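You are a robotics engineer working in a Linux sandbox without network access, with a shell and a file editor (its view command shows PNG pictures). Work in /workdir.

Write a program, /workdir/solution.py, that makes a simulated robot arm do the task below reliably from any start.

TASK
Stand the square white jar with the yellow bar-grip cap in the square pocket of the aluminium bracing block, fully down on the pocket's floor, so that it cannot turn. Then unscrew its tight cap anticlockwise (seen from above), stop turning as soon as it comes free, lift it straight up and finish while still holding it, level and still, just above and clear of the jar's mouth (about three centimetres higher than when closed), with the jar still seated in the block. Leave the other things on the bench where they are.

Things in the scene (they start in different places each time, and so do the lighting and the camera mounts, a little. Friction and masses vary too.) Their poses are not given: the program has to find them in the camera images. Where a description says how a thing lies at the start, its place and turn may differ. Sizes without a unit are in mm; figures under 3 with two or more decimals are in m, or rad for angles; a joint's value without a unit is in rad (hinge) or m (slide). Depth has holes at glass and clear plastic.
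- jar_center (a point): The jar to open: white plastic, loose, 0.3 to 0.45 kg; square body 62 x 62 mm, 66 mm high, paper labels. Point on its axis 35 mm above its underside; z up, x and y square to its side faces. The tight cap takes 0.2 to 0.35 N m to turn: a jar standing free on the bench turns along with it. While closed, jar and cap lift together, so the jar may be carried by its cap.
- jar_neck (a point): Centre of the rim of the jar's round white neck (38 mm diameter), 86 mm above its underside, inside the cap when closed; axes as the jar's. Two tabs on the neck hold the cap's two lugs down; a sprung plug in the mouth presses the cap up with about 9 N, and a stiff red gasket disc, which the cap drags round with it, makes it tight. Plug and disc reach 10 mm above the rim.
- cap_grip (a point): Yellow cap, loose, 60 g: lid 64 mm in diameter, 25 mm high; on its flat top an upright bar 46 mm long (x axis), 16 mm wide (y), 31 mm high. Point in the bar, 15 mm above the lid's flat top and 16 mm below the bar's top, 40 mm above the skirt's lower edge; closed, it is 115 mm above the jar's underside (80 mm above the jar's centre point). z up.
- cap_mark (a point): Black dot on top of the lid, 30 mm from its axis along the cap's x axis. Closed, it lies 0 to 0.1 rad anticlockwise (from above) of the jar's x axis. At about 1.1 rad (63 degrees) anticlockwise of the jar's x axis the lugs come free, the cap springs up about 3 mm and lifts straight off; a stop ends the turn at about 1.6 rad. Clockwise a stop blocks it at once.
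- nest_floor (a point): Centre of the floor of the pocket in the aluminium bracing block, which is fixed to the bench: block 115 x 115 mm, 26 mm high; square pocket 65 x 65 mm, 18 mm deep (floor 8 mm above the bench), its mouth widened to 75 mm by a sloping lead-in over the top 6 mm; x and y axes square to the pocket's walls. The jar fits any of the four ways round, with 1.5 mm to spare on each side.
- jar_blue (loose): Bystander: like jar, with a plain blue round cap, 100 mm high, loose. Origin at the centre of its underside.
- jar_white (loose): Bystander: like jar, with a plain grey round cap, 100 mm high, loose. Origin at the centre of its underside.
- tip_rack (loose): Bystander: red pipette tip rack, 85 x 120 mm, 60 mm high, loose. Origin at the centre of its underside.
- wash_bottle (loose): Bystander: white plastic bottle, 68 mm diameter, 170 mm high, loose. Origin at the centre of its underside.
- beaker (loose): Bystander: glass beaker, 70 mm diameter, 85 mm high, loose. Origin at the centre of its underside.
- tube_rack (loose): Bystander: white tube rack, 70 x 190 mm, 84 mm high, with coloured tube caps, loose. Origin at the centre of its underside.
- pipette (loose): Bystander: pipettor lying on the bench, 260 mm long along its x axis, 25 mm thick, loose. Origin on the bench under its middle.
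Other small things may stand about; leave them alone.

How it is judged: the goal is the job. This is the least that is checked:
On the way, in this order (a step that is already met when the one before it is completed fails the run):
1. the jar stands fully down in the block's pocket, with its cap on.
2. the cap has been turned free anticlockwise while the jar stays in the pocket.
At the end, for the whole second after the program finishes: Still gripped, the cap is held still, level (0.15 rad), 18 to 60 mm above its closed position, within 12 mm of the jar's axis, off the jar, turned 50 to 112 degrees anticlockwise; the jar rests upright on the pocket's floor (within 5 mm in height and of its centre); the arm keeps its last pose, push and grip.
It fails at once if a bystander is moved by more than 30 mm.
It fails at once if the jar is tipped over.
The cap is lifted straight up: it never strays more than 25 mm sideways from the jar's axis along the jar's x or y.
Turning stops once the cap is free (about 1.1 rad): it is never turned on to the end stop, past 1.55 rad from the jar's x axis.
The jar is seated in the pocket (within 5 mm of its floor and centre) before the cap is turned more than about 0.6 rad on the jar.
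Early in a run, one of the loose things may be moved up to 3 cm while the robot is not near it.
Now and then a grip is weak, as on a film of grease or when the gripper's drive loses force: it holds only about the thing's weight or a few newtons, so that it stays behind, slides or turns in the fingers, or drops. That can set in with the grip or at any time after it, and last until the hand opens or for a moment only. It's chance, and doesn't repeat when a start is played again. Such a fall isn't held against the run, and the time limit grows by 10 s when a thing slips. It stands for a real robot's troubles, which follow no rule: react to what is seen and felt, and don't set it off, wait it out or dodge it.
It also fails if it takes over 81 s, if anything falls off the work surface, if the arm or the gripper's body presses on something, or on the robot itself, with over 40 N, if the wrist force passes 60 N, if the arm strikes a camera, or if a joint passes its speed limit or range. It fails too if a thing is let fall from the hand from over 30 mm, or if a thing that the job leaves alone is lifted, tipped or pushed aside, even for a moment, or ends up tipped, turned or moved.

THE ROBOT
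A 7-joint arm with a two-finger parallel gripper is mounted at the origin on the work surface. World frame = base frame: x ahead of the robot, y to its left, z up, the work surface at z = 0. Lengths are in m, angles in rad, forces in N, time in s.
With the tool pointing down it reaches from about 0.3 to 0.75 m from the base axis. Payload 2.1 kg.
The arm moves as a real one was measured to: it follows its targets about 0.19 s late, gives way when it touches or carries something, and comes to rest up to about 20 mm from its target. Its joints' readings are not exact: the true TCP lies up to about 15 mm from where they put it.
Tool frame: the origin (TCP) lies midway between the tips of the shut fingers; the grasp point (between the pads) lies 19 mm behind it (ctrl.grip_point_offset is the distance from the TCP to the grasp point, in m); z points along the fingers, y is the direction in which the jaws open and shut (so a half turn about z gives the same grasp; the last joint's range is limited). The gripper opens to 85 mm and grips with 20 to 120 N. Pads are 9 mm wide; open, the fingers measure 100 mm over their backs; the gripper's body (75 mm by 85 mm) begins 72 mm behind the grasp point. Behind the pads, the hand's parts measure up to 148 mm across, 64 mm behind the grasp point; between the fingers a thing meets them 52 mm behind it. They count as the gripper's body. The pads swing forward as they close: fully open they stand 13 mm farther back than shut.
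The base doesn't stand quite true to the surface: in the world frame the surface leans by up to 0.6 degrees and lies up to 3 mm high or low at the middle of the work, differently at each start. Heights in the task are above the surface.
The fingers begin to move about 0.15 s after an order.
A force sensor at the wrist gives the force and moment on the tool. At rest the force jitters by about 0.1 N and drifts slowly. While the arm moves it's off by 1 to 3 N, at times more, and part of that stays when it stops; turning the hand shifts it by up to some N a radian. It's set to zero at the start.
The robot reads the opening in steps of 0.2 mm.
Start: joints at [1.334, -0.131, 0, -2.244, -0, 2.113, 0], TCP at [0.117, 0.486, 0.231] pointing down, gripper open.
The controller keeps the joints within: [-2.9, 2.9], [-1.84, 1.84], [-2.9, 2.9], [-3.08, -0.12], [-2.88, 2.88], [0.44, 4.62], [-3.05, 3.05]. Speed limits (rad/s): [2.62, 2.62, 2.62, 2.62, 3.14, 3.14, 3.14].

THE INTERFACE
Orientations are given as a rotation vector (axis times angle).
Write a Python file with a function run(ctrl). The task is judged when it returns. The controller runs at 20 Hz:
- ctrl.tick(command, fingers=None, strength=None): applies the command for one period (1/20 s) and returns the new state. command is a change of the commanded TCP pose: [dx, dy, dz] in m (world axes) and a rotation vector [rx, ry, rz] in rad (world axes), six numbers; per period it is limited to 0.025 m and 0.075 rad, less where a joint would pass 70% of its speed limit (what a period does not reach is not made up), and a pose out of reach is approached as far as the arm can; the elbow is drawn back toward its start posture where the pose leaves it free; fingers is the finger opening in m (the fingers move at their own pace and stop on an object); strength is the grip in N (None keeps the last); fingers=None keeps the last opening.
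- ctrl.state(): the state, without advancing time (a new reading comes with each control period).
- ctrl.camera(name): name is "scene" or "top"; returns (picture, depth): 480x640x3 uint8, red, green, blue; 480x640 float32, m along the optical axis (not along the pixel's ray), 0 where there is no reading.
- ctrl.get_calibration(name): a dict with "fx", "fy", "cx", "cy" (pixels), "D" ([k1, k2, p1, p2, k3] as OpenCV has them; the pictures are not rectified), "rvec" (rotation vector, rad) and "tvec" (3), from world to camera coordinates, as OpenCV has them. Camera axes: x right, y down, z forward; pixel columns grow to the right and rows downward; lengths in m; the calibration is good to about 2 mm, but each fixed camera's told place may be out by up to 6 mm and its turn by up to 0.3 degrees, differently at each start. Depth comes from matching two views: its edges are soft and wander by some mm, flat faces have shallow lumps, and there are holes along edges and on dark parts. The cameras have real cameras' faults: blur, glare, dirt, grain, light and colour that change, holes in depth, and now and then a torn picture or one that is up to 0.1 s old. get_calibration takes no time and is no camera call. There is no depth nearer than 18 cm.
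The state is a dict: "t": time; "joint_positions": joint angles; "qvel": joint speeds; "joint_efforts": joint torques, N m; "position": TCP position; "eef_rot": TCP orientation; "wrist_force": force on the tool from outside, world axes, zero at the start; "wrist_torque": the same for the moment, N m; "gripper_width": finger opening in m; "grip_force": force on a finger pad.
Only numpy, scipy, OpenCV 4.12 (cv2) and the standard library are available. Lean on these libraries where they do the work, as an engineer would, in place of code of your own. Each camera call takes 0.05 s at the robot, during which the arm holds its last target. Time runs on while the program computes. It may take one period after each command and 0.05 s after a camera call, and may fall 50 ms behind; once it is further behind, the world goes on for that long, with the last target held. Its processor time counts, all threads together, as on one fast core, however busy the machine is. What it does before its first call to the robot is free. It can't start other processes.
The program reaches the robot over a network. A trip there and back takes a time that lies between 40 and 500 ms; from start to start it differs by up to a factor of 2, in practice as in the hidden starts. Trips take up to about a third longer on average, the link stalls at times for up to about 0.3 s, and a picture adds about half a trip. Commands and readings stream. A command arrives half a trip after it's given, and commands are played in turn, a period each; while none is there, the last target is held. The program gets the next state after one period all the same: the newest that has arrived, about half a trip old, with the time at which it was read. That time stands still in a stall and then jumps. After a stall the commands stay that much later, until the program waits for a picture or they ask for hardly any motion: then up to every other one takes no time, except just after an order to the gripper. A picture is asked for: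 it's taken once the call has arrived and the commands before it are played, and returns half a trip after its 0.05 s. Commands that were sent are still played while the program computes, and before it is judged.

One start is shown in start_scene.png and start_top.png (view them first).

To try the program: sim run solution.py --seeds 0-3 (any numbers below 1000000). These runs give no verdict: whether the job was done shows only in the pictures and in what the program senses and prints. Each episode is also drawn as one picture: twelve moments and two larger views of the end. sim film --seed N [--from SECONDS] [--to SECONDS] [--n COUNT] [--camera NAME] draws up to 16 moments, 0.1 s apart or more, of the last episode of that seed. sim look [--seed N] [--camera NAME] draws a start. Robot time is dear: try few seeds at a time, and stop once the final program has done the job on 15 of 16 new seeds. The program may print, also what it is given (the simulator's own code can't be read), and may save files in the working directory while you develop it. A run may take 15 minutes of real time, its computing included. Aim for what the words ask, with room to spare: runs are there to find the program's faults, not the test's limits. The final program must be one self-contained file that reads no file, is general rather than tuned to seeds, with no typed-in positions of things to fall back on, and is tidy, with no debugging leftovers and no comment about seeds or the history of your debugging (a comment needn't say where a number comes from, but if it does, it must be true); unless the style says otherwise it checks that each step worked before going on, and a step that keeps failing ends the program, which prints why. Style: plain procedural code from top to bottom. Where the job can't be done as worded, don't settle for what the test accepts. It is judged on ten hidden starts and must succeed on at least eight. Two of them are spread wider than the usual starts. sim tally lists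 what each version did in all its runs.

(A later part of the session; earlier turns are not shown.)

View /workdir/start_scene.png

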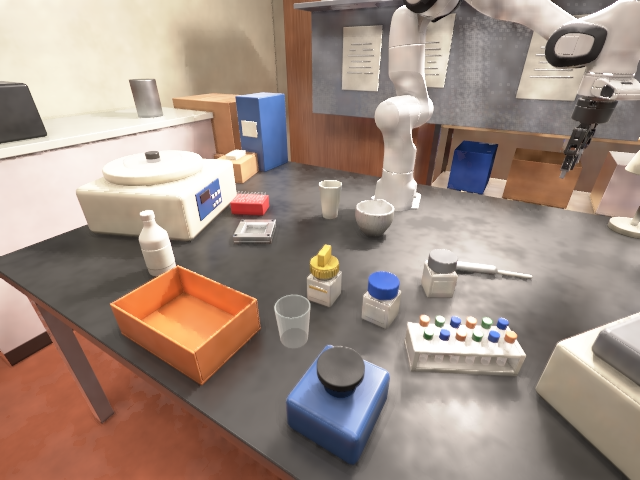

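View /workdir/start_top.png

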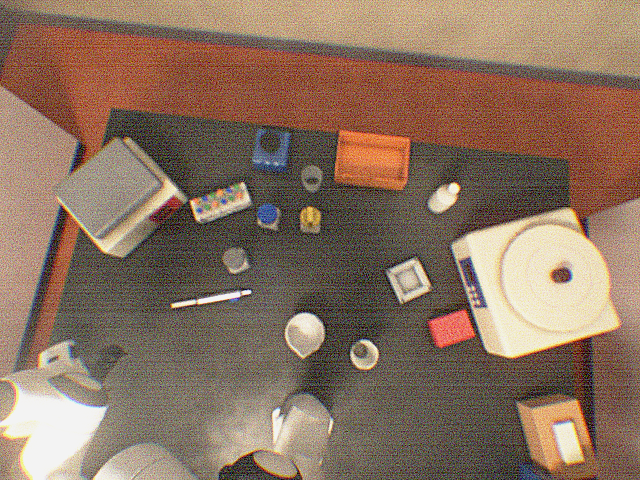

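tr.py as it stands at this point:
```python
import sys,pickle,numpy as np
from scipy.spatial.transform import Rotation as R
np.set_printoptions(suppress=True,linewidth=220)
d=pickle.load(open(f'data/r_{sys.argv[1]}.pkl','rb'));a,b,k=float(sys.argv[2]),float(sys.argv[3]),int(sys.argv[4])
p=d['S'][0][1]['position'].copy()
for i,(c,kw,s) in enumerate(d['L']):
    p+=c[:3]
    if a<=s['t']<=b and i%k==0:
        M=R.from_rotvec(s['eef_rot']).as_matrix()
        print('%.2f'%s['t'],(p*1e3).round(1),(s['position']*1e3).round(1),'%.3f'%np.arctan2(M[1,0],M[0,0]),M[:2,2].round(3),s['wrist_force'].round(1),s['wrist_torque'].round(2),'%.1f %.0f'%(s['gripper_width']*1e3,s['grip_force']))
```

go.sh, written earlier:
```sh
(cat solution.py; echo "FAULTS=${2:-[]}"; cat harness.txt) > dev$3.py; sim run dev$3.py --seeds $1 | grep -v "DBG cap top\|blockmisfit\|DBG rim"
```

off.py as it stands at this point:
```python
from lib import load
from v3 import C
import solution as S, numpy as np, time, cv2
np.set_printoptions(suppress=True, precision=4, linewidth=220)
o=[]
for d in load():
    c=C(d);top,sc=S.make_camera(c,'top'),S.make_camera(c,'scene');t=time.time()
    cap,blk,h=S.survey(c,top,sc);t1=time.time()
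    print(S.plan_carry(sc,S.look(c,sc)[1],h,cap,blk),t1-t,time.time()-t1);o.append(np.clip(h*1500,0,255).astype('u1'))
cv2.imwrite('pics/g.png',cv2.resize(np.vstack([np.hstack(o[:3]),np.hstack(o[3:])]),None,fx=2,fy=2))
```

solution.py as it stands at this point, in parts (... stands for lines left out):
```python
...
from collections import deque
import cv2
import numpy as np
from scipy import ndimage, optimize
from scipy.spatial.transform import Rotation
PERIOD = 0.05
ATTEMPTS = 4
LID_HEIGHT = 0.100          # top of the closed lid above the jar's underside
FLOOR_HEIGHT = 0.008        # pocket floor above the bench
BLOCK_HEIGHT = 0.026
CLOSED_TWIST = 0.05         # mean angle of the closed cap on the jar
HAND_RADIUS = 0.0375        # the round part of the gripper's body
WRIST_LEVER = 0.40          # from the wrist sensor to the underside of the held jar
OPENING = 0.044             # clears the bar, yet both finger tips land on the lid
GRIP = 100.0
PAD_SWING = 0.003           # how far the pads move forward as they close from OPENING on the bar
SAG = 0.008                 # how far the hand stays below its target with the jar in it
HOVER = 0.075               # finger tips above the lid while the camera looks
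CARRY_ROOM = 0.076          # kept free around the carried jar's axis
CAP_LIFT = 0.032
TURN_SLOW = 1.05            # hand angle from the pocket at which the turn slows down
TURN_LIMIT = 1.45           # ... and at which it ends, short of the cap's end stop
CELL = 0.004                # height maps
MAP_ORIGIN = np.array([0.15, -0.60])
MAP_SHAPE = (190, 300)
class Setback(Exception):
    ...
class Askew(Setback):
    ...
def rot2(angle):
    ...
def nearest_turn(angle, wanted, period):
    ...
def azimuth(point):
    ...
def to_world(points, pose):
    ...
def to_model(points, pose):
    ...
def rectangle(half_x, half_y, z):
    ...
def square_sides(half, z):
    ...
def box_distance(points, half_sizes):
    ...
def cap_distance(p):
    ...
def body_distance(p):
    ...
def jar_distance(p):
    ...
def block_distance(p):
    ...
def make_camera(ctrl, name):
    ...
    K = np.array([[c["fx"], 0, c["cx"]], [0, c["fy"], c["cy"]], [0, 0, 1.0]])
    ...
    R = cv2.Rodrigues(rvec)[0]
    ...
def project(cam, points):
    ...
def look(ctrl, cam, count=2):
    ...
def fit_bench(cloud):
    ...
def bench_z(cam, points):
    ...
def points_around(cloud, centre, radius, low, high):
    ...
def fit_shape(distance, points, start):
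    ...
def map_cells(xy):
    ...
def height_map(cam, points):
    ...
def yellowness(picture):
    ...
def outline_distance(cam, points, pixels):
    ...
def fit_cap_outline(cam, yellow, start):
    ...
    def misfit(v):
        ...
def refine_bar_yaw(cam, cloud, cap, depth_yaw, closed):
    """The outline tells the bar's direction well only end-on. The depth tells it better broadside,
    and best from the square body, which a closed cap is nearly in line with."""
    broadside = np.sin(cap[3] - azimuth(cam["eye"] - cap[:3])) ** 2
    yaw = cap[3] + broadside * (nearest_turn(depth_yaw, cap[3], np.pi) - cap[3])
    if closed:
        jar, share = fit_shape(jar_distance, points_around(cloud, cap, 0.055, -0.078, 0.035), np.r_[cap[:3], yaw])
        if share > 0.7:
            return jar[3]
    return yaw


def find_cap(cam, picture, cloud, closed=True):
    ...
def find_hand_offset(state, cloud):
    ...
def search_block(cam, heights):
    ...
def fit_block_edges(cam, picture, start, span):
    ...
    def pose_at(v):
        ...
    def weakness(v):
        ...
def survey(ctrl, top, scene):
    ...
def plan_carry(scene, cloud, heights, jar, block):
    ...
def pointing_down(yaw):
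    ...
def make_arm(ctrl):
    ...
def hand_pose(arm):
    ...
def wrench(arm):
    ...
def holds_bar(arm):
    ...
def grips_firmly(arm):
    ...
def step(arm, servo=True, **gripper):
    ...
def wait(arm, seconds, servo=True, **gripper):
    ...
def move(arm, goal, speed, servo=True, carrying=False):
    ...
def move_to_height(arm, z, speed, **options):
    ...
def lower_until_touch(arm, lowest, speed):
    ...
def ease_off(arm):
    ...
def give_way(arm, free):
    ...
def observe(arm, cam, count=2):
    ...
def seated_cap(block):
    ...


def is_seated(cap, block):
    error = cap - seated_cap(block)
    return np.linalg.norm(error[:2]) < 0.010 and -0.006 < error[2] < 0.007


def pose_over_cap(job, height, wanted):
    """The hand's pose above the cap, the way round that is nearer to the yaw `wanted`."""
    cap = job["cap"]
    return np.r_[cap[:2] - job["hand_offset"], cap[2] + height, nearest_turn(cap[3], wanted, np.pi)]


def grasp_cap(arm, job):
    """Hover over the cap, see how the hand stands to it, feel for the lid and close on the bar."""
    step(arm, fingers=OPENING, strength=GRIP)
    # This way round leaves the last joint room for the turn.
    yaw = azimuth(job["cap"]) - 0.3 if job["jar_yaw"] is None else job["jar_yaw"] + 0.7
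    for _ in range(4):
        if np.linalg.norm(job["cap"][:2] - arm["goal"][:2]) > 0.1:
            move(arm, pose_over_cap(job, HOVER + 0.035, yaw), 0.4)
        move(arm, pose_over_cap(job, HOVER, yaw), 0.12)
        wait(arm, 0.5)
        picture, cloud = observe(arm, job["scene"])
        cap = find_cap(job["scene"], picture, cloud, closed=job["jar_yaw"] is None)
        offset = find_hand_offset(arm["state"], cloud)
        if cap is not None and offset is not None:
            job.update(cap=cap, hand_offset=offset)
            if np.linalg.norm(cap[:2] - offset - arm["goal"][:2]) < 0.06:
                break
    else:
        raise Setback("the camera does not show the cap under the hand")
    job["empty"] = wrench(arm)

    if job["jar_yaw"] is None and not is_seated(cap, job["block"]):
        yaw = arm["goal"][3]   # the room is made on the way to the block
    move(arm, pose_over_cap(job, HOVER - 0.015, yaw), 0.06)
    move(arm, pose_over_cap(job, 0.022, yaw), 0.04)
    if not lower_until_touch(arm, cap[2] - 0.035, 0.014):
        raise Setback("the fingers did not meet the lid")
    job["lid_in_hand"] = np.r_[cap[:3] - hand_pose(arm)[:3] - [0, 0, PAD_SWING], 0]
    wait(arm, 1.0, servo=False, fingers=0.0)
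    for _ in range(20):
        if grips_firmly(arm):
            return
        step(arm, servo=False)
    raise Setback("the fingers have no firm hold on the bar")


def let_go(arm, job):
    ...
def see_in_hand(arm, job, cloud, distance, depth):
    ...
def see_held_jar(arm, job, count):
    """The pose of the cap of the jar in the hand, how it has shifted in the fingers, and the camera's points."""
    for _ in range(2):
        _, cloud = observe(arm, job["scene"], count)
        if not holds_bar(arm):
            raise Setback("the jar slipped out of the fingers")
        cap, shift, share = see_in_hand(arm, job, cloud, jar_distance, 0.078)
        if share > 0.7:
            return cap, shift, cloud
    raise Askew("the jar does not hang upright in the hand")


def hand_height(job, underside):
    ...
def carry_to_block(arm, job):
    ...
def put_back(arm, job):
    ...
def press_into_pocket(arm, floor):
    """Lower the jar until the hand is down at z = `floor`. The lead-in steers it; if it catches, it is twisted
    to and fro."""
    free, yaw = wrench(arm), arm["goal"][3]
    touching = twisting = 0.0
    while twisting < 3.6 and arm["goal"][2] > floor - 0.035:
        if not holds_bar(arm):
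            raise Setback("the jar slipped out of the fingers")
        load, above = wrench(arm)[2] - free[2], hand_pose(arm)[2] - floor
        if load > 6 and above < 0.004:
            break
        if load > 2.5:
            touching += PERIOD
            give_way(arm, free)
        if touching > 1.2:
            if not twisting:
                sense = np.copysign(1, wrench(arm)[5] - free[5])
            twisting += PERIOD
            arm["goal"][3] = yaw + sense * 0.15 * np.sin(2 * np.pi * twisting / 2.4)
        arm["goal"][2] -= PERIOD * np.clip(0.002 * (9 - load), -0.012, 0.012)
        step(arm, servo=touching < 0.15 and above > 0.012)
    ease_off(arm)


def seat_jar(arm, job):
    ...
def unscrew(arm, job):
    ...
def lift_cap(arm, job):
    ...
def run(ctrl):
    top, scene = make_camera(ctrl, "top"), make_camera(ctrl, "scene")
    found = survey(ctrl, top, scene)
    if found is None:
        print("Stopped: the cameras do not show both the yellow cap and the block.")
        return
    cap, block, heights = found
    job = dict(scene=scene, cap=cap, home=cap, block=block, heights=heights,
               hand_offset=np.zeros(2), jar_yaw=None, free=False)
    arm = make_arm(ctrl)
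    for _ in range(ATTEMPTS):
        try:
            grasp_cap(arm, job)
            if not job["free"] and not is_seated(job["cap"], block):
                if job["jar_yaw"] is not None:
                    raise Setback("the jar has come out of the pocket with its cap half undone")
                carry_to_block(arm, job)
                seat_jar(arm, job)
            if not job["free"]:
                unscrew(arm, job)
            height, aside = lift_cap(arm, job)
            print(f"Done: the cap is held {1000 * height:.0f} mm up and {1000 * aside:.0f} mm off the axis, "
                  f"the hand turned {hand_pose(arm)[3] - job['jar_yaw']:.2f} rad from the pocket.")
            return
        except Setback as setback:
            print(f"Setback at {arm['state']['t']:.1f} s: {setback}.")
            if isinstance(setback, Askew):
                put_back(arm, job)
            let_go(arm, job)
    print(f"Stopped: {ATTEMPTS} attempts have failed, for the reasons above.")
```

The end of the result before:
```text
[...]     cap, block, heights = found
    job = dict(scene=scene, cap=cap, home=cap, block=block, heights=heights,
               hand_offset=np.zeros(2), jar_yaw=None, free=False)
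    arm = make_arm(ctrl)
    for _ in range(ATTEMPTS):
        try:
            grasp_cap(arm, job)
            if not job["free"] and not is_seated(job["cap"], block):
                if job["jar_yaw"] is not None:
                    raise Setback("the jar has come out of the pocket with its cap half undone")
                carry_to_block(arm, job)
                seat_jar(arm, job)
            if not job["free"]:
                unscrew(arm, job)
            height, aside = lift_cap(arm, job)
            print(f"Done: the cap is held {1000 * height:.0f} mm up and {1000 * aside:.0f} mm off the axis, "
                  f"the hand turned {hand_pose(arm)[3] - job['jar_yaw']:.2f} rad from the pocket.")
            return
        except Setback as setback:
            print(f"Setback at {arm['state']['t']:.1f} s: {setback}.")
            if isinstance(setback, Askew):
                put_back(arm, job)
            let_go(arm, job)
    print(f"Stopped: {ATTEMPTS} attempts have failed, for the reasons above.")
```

```bash
cd /workdir; sim film --seed 11 --from 33.5 --to 46 --n 16; python3 tr.py 58101 23 33 5
```

```bash
cd /workdir; ls -t pics | head -3
```

```text
picture: /workdir/pics/part_2_11.png
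23.20 [ 543.5 -277.1  155.9] [ 534.8 -270.1  154.3] -1.271 [0.011 0.015] [ 0.2  0.3 -3.9] [-0.12 -0.09  0.01] 12.5 99
23.46 [ 544.2 -277.1  152.9] [ 534.6 -271.7  149.8] -1.269 [0.008 0.012] [ 0.4  0.6 -4. ] [-0.09 -0.11  0.02] 12.5 99
23.71 [ 544.8 -277.5  149.9] [ 535.1 -271.9  147.4] -1.263 [0.006 0.009] [ 0.7  0.3 -4.1] [-0.09 -0.09  0.01] 12.5 99
23.96 [ 545.4 -278.1  146.9] [ 535.8 -272.1  144.7] -1.259 [0.005 0.006] [ 0.4  0.4 -0.6] [-0.04 -0.07  0.01] 17.9 0
24.20 [ 545.6 -278.6  144.2] [ 538.9 -273.1  146.9] -1.258 [0.011 0.001] [0.5 0.5 0.2] [-0.03 -0.05  0.01] 18.1 0
24.46 [ 545.6 -278.6  141.8] [ 538.6 -274.   146.5] -1.261 [ 0.011 -0.001] [0.4 0.5 0.2] [-0.02 -0.06  0.01] 18.1 0
24.71 [ 545.6 -278.6  139.4] [ 538.8 -274.4  143.9] -1.264 [ 0.009 -0.003] [0.4 0.4 0.5] [-0.02 -0.08  0.04] 18.1 0
24.96 [ 545.6 -278.6  137.1] [ 539.2 -274.6  141.2] -1.265 [ 0.009 -0.003] [ 0.4  0.7 -0.1] [-0.03 -0.07  0.02] 18.1 0
25.21 [ 545.6 -278.6  134.7] [ 539.5 -274.9  139.1] -1.265 [ 0.009 -0.003] [ 0.5  0.6 -0. ] [-0.01 -0.08  0.  ] 18.1 0
25.47 [ 545.6 -278.6  132.3] [ 539.7 -275.2  137.1] -1.265 [ 0.008 -0.003] [-0.   0.3  0.3] [-0.03 -0.02  0.01] 18.1 0
25.72 [ 545.6 -278.6  130. ] [ 539.9 -275.6  134.9] -1.263 [ 0.007 -0.004] [-0.   0.6  0.4] [-0.05  0.01  0.02] 18.1 0
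25.97 [ 545.6 -278.6  127.8] [ 539.7 -275.4  133.3] -1.211 [ 0.004 -0.008] [-1.   0.6  1.2] [-0.03  0.21  0.01] 18.1 0
26.20 [ 545.6 -278.6  125.8] [ 539.8 -275.7  131.7] -1.162 [ 0.004 -0.007] [-0.   0.2  1.2] [-0.03  0.2   0.01] 18.1 0
26.43 [ 545.6 -278.6  123.9] [ 540.1 -276.2  129.6] -1.155 [ 0.004 -0.008] [-0.4  0.2  0.8] [-0.02  0.18  0.  ] 18.1 0
26.68 [ 545.6 -278.6  121.8] [ 540.5 -276.9  127.4] -1.178 [ 0.004 -0.008] [-0.1  0.5  1.2] [-0.07  0.11  0.01] 18.1 0
26.96 [ 545.6 -278.6  119.8] [ 540.9 -277.2  125.3] -1.273 [ 0.005 -0.008] [-0.3 -0.   0.8] [-0.13  0.14  0.02] 18.1 0
27.19 [ 545.6 -278.6  117.8] [ 540.7 -277.7  123.8] -1.352 [ 0.004 -0.008] [-0.8  0.2  1.3] [-0.09  0.15  0.03] 18.1 0
27.43 [ 545.6 -278.6  115.9] [ 540.6 -278.   122. ] -1.400 [ 0.003 -0.008] [-0.6  0.1  1.3] [-0.1   0.18  0.03] 18.1 0
27.71 [ 545.6 -278.6  114. ] [ 540.6 -278.1  120.1] -1.405 [ 0.002 -0.008] [-1.   0.   1.1] [-0.08  0.23  0.02] 18.1 1
27.95 [ 545.5 -278.6  112.1] [ 540.8 -278.1  118.3] -1.362 [ 0.002 -0.008] [-1.2  0.1  1.2] [-0.03  0.23  0.03] 18.1 1
28.21 [ 545.5 -278.6  110.4] [ 542.  -278.4  117.6] -1.269 [ 0.005 -0.011] [-0.7 -0.3  2.1] [-0.17  0.19  0.01] 18.1 1
28.44 [ 545.5 -278.6  116.9] [ 542.4 -279.2  117.5] -1.194 [ 0.006 -0.012] [-0.9 -0.3  3.5] [-0.16  0.26  0.03] 18.1 1
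28.68 [ 545.5 -278.6  123.5] [ 542.5 -279.4  117.4] -1.157 [ 0.007 -0.012] [-1.   0.   3.7] [-0.13  0.31 -0.03] 18.1 2
29.52 [ 544.4 -277.5  119.8] [ 542.6 -279.4  117.6] -1.150 [ 0.007 -0.012] [-0.5 -0.3  1.3] [-0.2   0.17  0.  ] 18.1 1
29.80 [ 543.3 -276.5  116. ] [ 542.6 -279.4  117.6] -1.150 [ 0.007 -0.012] [-0.6 -0.1  1.2] [-0.21  0.17 -0.  ] 18.1 1
30.06 [ 542.2 -275.5  112.3] [ 542.6 -279.4  117.6] -1.149 [ 0.007 -0.012] [-0.5 -0.1  1.3] [-0.21  0.18 -0.01] 18.1 1
30.26 [ 541.1 -274.5  108.5] [ 542.6 -279.3  117.5] -1.146 [ 0.007 -0.012] [-0.6 -0.4  1.7] [-0.26  0.19 -0.03] 18.1 1
30.56 [ 540.  -273.5  104.8] [ 542.4 -279.3  117.4] -1.140 [ 0.007 -0.012] [-0.2 -0.7  3.3] [-0.31  0.03 -0.03] 18.1 2
30.80 [ 539.  -272.5  101. ] [ 542.4 -279.2  117.3] -1.135 [ 0.007 -0.012] [-0.  -0.3  5.1] [-0.35  0.01 -0.01] 18.1 3
31.06 [ 537.9 -271.5   97.3] [ 542.5 -279.2  117. ] -1.129 [ 0.008 -0.012] [-0.4 -0.7  7.8] [-0.31  0.08  0.01] 18.1 4
31.29 [ 537.9 -271.5  104.6] [ 542.4 -279.2  116.5] -1.126 [ 0.009 -0.012] [-0.2 -0.6  8.9] [-0.34  0.05 -0.01] 18.1 5
31.52 [ 537.9 -271.5  118.2] [ 542.4 -279.1  115.7] -1.124 [ 0.01  -0.013] [-0.  -0.8  9.9] [-0.36  0.01 -0.01] 18.1 5
31.80 [ 537.9 -271.5  123. ] [ 542.6 -279.2  116. ] -1.123 [ 0.011 -0.013] [-1.2 -0.5  9.2] [-0.17  0.38 -0.01] 18.1 5
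32.04 [ 537.9 -271.5  123. ] [ 542.8 -279.2  117.5] -1.122 [ 0.013 -0.014] [-1.  -0.1  2.8] [-0.08  0.34 -0.  ] 18.1 1
32.29 [ 537.9 -271.5  123. ] [ 542.8 -279.1  117.6] -1.122 [ 0.013 -0.014] [-0.5  0.2  1.3] [-0.07  0.1   0.01] 18.6 0
32.56 [ 537.9 -271.5  123. ] [ 544.  -276.7  117.5] -1.118 [ 0.014 -0.013] [0.4 0.8 0.1] [ 0.01 -0.04  0.01] 44.0 0
32.81 [ 536.5 -271.   132.3] [ 544.1 -276.6  117.5] -1.118 [ 0.014 -0.013] [0.4 0.4 0.2] [-0.   -0.05  0.01] 44.0 0
```

```text
part_2_11.png
film_29_12.png
film_28_11.png
```

View /workdir/pics/part_2_11.png

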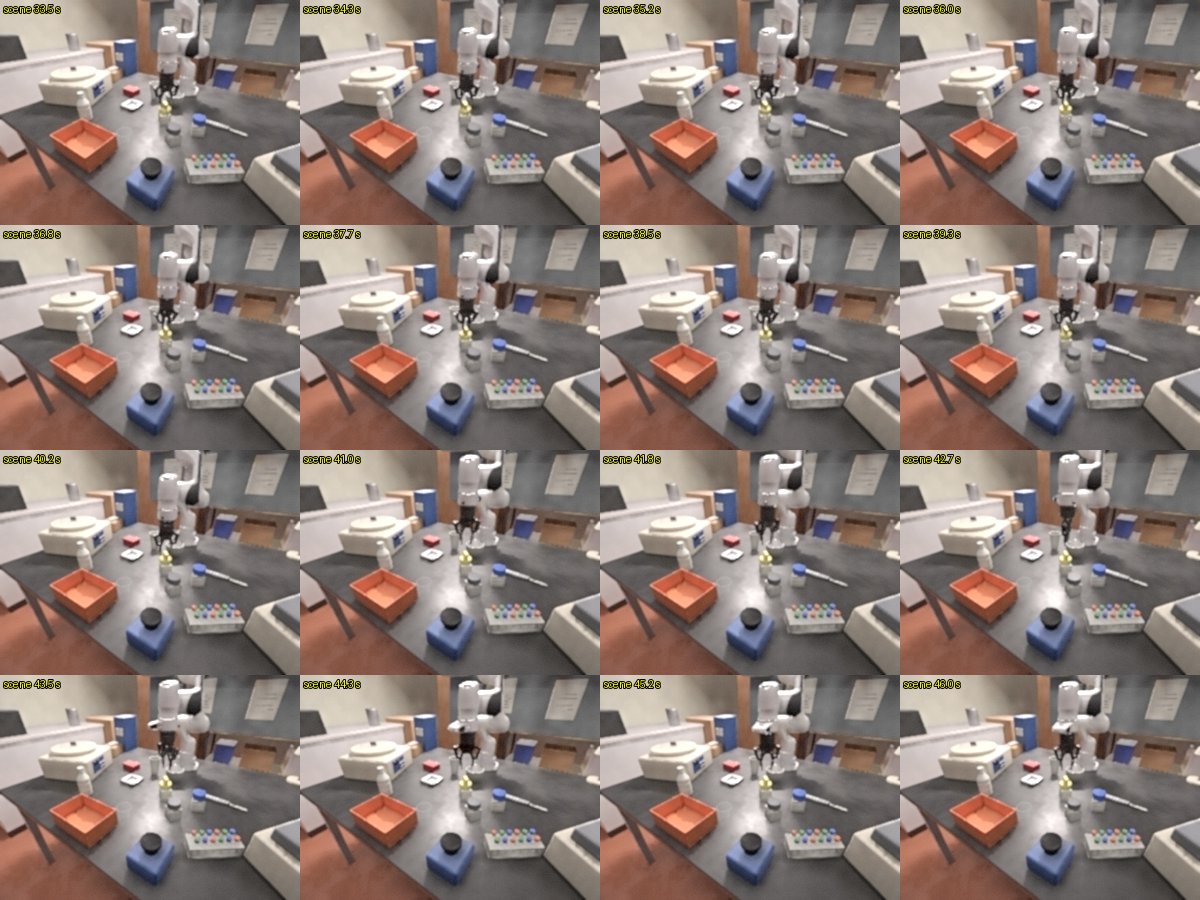

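```bash
cd /workdir; python3 - <<'E'
s=open('solution.py').read()
def rep(a,b):
    global s
    assert s.count(a)==1,a
    s=s.replace(a,b)
rep('''def pose_over_cap(job, height, wanted):
    """The hand's pose above the cap, the way round that is nearer to the yaw `wanted`."""
    cap = job["cap"]
''','''def pose_over_cap(arm, job, height):
    """The hand's pose above the cap, a way round that leaves the last joint room for the turn."""
    cap = job["cap"]
    if job["jar_yaw"] is None:
        wanted = np.clip(arm["goal"][3], azimuth(cap) - 1.0, azimuth(cap) - 0.3)
    else:
        wanted = job["jar_yaw"] + 0.7
''')
rep('''    # This way round leaves the last joint room for the turn.
    yaw = azimuth(job["cap"]) - 0.3 if job["jar_yaw"] is None else job["jar_yaw"] + 0.7
''','')
rep('''    if job["jar_yaw"] is None and not is_seated(cap, job["block"]):
        yaw = arm["goal"][3]   # the room is made on the way to the block
''','')
s=s.replace("pose_over_cap(job, ","pose_over_cap(arm, job, ").replace(", yaw), 0.",  "), 0.")
rep('''    raise Setback("the fingers have no firm hold on the bar")''','''    raise Setback(f"the fingers have no firm hold on the bar ({1000 * arm['state']['gripper_width']:.0f} mm apart, "
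                  f"{arm['state']['grip_force']:.0f} N)")''')
rep("touching = twisting = 0.0","touching = twisting = sense = 0.0")
rep('''            if not twisting:
                sense = np.copysign(1, wrench(arm)[5] - free[5])
''','''            sense = sense or np.copysign(1, wrench(arm)[5] - free[5])   # first the way the pocket pushes
''')
rep('''    job = dict(scene=scene,''','''    # jar_yaw is the hand's yaw for a cap in line with the seated jar; it is set when the turn begins.
    job = dict(scene=scene,''')
rep('''turned {hand_pose(arm)[3] - job['jar_yaw']:.2f} rad from the pocket.")''','''turned {hand_pose(arm)[3] - job['jar_yaw']:.2f} rad from the pocket.")''')
open('solution.py','w').write(s)
E
grep -n "pose_over_cap\|yaw)" solution.py; sed -n 1,300p solution.py | grep -n "DBG"; awk 'length>120' solution.py; sim run solution.py --seeds 100-107
```

```text
5:A pose is (x, y, z, yaw). The cap's pose is that of the middle of the lid's flat top.
279:        out = abs(grid @ rot2(yaw)).max(2)
283:        matches.append((cost.min(), np.unravel_index(cost.argmin(), cost.shape), yaw))
373:def pointing_down(yaw):
482:def pose_over_cap(arm, job, height):
497:            move(arm, pose_over_cap(arm, job, HOVER + 0.035), 0.4)
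498:        move(arm, pose_over_cap(arm, job, HOVER), 0.12)
511:    move(arm, pose_over_cap(arm, job, HOVER - 0.015), 0.06)
512:    move(arm, pose_over_cap(arm, job, 0.022), 0.04)
seed 100: ran (41.38 s, 1.37 s of it while the program computed)
  peaks (forces smoothed over 0.04 s; joint_speed as a share of its limit): {'wrist_N': 8.74, 'joint_speed': 0.29}
  printed:
    Done: the cap is held 33 mm up and 1 mm off the axis, the hand turned 1.20 rad from the pocket.
seed 101: ran (49.02 s, 1.29 s of it while the program computed)
  peaks (forces smoothed over 0.04 s; joint_speed as a share of its limit): {'wrist_N': 9.14, 'joint_speed': 0.24}
  printed:
    Setback at 14.7 s: the jar slides in the fingers.
    Done: the cap is held 33 mm up and 2 mm off the axis, the hand turned 1.20 rad from the pocket.
seed 102: ran (36.3 s, 1.32 s of it while the program computed)
  peaks (forces smoothed over 0.04 s; joint_speed as a share of its limit): {'wrist_N': 7.51, 'joint_speed': 0.24}
  printed:
    Done: the cap is held 29 mm up and 1 mm off the axis, the hand turned 1.22 rad from the pocket.
seed 103: ran (38.86 s, 1.31 s of it while the program computed)
  peaks (forces smoothed over 0.04 s; joint_speed as a share of its limit): {'wrist_N': 8.29, 'joint_speed': 0.23}
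  printed:
    Done: the cap is held 31 mm up and 1 mm off the axis, the hand turned 1.27 rad from the pocket.
seed 104: ran (37.25 s, 1.12 s of it while the program computed)
  peaks (forces smoothed over 0.04 s; joint_speed as a share of its limit): {'wrist_N': 8.96, 'joint_speed': 0.24}
  printed:
    Done: the cap is held 29 mm up and 1 mm off the axis, the hand turned 1.24 rad from the pocket.
seed 105: ran (39.48 s, 1.1 s of it while the program computed)
  peaks (forces smoothed over 0.04 s; joint_speed as a share of its limit): {'wrist_N': 9.97, 'joint_speed': 0.23}
  printed:
    Done: the cap is held 31 mm up and 4 mm off the axis, the hand turned 1.18 rad from the pocket.
seed 106: ran (39.99 s, 1.32 s of it while the program computed)
  peaks (forces smoothed over 0.04 s; joint_speed as a share of its limit): {'wrist_N': 6.9, 'joint_speed': 0.26}
  printed:
    Done: the cap is held 29 mm up and 1 mm off the axis, the hand turned 1.28 rad from the pocket.
seed 107: ran (68.68 s, 1.75 s of it while the program computed)
  peaks (forces smoothed over 0.04 s; joint_speed as a share of its limit): {'wrist_N': 9.51, 'joint_speed': 0.25}
  printed:
    Setback at 16.0 s: the jar slides in the fingers.
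    Setback at 31.3 s: the jar slides in the fingers.
    Done: the cap is held 32 mm up and 1 mm off the axis, the hand turned 1.28 rad from the pocket.
seed 100 drawn, picture: /workdir/pics/film_37_100.png
seed 101 drawn, picture: /workdir/pics/film_37_101.png
seed 102 drawn, picture: /workdir/pics/film_37_102.png
seed 103 drawn, picture: /workdir/pics/film_37_103.png
seed 104 drawn, picture: /workdir/pics/film_37_104.png
seed 105 drawn, picture: /workdir/pics/film_37_105.png
seed 106 drawn, picture: /workdir/pics/film_37_106.png
seed 107 drawn, picture: /workdir/pics/film_37_107.png
8 run
```

```bash
cd /workdir; sim film --seed 107 --from 13 --to 32 --n 16;  python3 - <<'E'
import cv2,numpy as np
ims=[cv2.imread(f'pics/film_37_{s}.png')[675:,600:][100:330,150:470] for s in range(100,108)]
cv2.imwrite('pics/g.png',cv2.resize(np.vstack([np.hstack(ims[:4]),np.hstack(ims[4:])]),None,fx=1.5,fy=1.5,interpolation=cv2.INTER_CUBIC))
s=open('solution.py').read()
s=s.replace('''        if share > 0.7:
            return cap, shift, cloud''','''        print("DBG held", arm["state"]["t"], shift, share, arm["state"]["gripper_width"], arm["state"]["grip_force"], wrench(arm)[2]-job["empty"][2])
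        if share > 0.7:
            return cap, shift, cloud''')
open('dbg_src.py','w').write(s)
E
bash go.sh 101,107; sim tally | tail -4
```

View /workdir/pics/g.png

```text
picture: /workdir/pics/part_3_107.png
seed 101: ran (36.32 s, 1.19 s of it while the program computed)
  peaks (forces smoothed over 0.04 s; joint_speed as a share of its limit): {'wrist_N': 8.92, 'joint_speed': 0.24}
  printed:
    DBG held 14.525 [-0.0041 -0.0017 -0.0016 -0.0013] 0.9544334975369458 0.01253 98.1316231879282 -4.81835804930881
    DBG held 19.4583 [-0.0025  0.0016 -0.0012  0.0146] 0.9697885196374623 0.01253 98.05757473487574 -4.580532365625914
    DBG held 24.725 [-0.0026  0.0013 -0.001   0.011 ] 0.92914653784219 0.01253 98.90016042641946 4.742172081844262
    Done: the cap is held 33 mm up and 1 mm off the axis, the hand turned 1.22 rad from the pocket.
    LOG 95844 34.85
seed 107: ran (39.03 s, 1.3 s of it while the program computed)
  peaks (forces smoothed over 0.04 s; joint_speed as a share of its limit): {'wrist_N': 8.65, 'joint_speed': 0.25}
  printed:
    DBG held 16.0333 [-0.0044 -0.0014 -0.0019 -0.0038] 0.935 0.012171999999999999 102.05048681847984 -4.674833085282745
    DBG held 21.175 [-0.0043  0.0033 -0.001   0.0475] 0.9460227272727273 0.012171999999999999 102.05275651911506 -4.729786067773264
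    DBG held 26.8083 [-0.0037  0.0036 -0.0021  0.0262] 0.9334257975034674 0.012171999999999999 102.77491118700709 5.731128750685699
    Done: the cap is held 34 mm up and 1 mm off the axis, the hand turned 1.25 rad from the pocket.
    LOG 52038 37.4833
seed 101 drawn, picture: /workdir/pics/film_39_101.png
seed 107 drawn, picture: /workdir/pics/film_39_107.png
2 run
version 10, dev.py: 1 runs, on seeds 11; peak wrist force 9 N, highest fall 33 mm, largest shift of a thing to be left alone 0 mm
version 11, dev.py: 1 runs, on seeds 12; peak wrist force 10 N, highest fall 8 mm, largest shift of a thing to be left alone 0 mm
version 12, solution.py as it stands: 8 runs, on seeds 100-107; peak wrist force 10 N, highest fall 1 mm, largest shift of a thing to be left alone 0 mm
version 13, dev.py: 2 runs, on seeds 101,107; peak wrist force 9 N, highest fall 0 mm, largest shift of a thing to be left alone 0 mm
```

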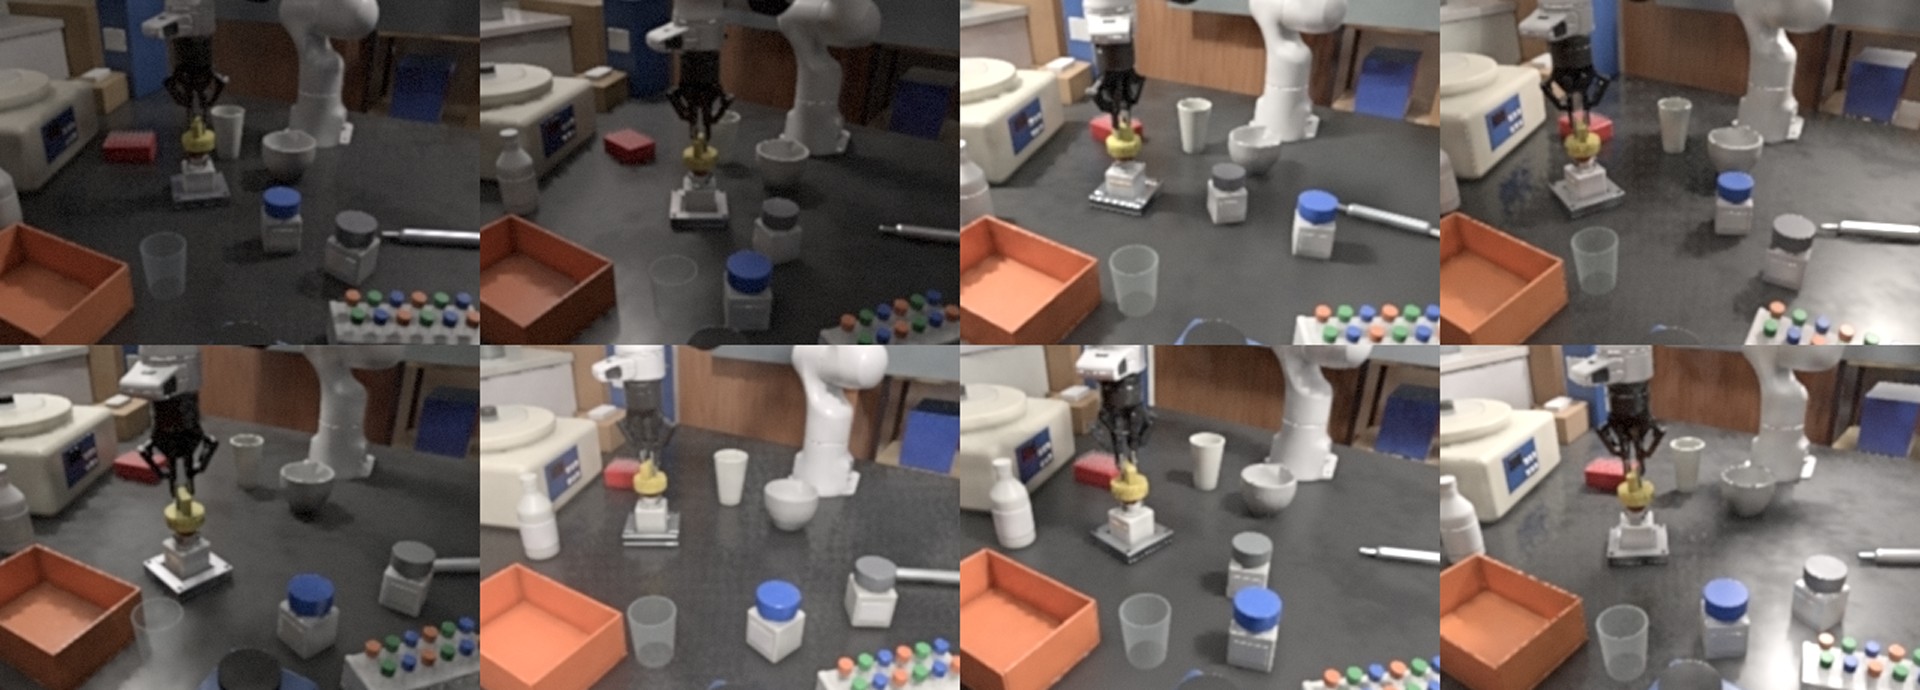

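```bash
cd /workdir; sim run solution.py --seeds 2000-2007; sim tally | tail -3; python3 - <<'E'
import cv2,numpy as np,glob,os
ims=[cv2.imread(max(glob.glob(f'pics/film_*_{s}.png'),key=os.path.getmtime))[675:,600:][100:330,150:470] for s in range(2000,2008)]
cv2.imwrite('pics/g.png',cv2.resize(np.vstack([np.hstack(ims[:4]),np.hstack(ims[4:])]),None,fx=1.5,fy=1.5,interpolation=cv2.INTER_CUBIC))
E
```

View /workdir/pics/g.png

```text
seed 2000: ran (39.68 s, 1.17 s of it while the program computed)
  peaks (forces smoothed over 0.04 s; joint_speed as a share of its limit): {'wrist_N': 8.33, 'joint_speed': 0.23}
  printed:
    Done: the cap is held 33 mm up and 2 mm off the axis, the hand turned 1.25 rad from the pocket.
seed 2001: ran (38.2 s, 1.86 s of it while the program computed)
  peaks (forces smoothed over 0.04 s; joint_speed as a share of its limit): {'wrist_N': 8.74, 'joint_speed': 0.28}
  printed:
    Done: the cap is held 29 mm up and 3 mm off the axis, the hand turned 1.19 rad from the pocket.
seed 2002: ran (38.36 s, 1.36 s of it while the program computed)
  peaks (forces smoothed over 0.04 s; joint_speed as a share of its limit): {'wrist_N': 6.83, 'joint_speed': 0.29}
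  printed:
    Done: the cap is held 29 mm up and 0 mm off the axis, the hand turned 1.28 rad from the pocket.
seed 2003: ran (37.66 s, 1.34 s of it while the program computed)
  peaks (forces smoothed over 0.04 s; joint_speed as a share of its limit): {'wrist_N': 6.6, 'joint_speed': 0.38}
  printed:
    Done: the cap is held 29 mm up and 1 mm off the axis, the hand turned 1.20 rad from the pocket.
seed 2004: ran (36.93 s, 1.18 s of it while the program computed)
  peaks (forces smoothed over 0.04 s; joint_speed as a share of its limit): {'wrist_N': 8.37, 'joint_speed': 0.22}
  printed:
    Done: the cap is held 32 mm up and 1 mm off the axis, the hand turned 1.26 rad from the pocket.
seed 2005: ran (34.5 s, 1.29 s of it while the program computed)
  peaks (forces smoothed over 0.04 s; joint_speed as a share of its limit): {'wrist_N': 7.96, 'joint_speed': 0.21}
  printed:
    Done: the cap is held 29 mm up and 1 mm off the axis, the hand turned 1.28 rad from the pocket.
seed 2006: ran (34.59 s, 1.22 s of it while the program computed)
  peaks (forces smoothed over 0.04 s; joint_speed as a share of its limit): {'wrist_N': 7.77, 'joint_speed': 0.21}
  printed:
    Done: the cap is held 31 mm up and 5 mm off the axis, the hand turned 1.16 rad from the pocket.
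seed 2007: ran (35.94 s, 1.02 s of it while the program computed)
  peaks (forces smoothed over 0.04 s; joint_speed as a share of its limit): {'wrist_N': 7.91, 'joint_speed': 0.23}
  printed:
    Done: the cap is held 33 mm up and 5 mm off the axis, the hand turned 1.27 rad from the pocket.
seed 2000 drawn, picture: /workdir/pics/film_47_2000.png
seed 2001 drawn, picture: /workdir/pics/film_47_2001.png
seed 2002 drawn, picture: /workdir/pics/film_47_2002.png
seed 2003 drawn, picture: /workdir/pics/film_47_2003.png
seed 2004 drawn, picture: /workdir/pics/film_47_2004.png
seed 2005 drawn, picture: /workdir/pics/film_47_2005.png
seed 2006 drawn, picture: /workdir/pics/film_47_2006.png
seed 2007 drawn, picture: /workdir/pics/film_47_2007.png
8 run
version 11, dev.py: 1 runs, on seeds 12; peak wrist force 10 N, highest fall 8 mm, largest shift of a thing to be left alone 0 mm
version 12, solution.py as it stands: 16 runs, on seeds 100-107,2000-2007; peak wrist force 10 N, highest fall 1 mm, largest shift of a thing to be left alone 0 mm
version 13, dev.py: 2 runs, on seeds 101,107; peak wrist force 9 N, highest fall 0 mm, largest shift of a thing to be left alone 0 mm
```

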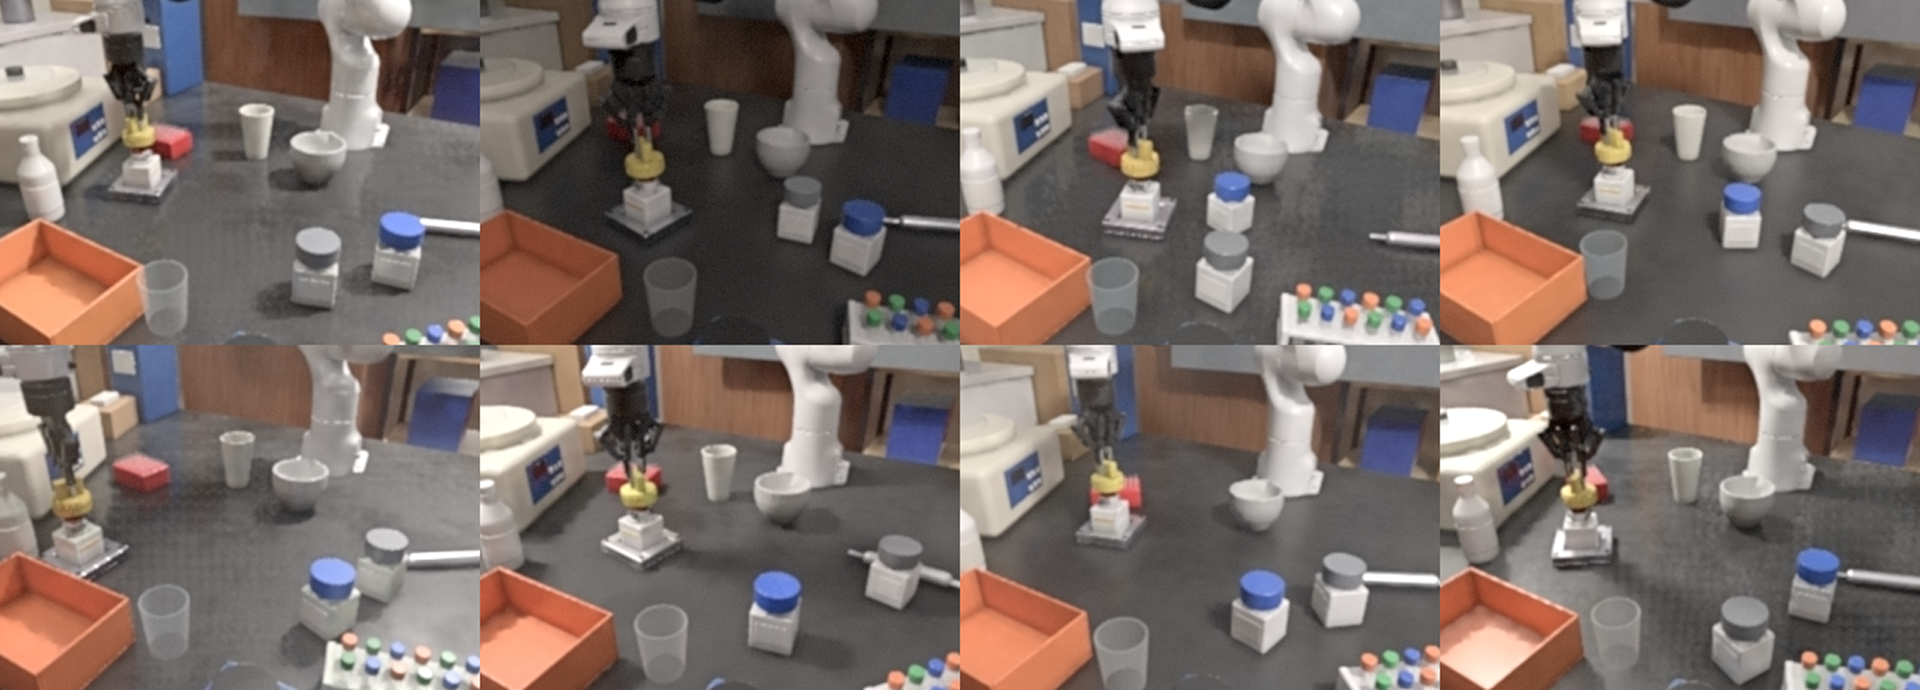

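```bash
cd /workdir; grep -n -i "dbg\|seed\|open(\|pickle" solution.py; grep -n "^import\|^from\|print(" solution.py; mkdir -p scratch; mv cap.py ex1.py per.py lib.py v?.py ev.py off.py sh.py tr.py dev.py dbg_src.py go.sh harness.txt data scratch/; rm -rf __pycache__; ls
```

```text
7:from collections import deque
9:import cv2
10:import numpy as np
11:from scipy import ndimage, optimize
12:from scipy.spatial.transform import Rotation
705:        print("Stopped: the cameras do not show both the yellow cap and the block.")
723:            print(f"Done: the cap is held {1000 * height:.0f} mm up and {1000 * aside:.0f} mm off the axis, "
727:            print(f"Setback at {arm['state']['t']:.1f} s: {setback}.")
731:    print(f"Stopped: {ATTEMPTS} attempts have failed, for the reasons above.")
pics
scratch
solution.py
start_scene.png
start_top.png
```

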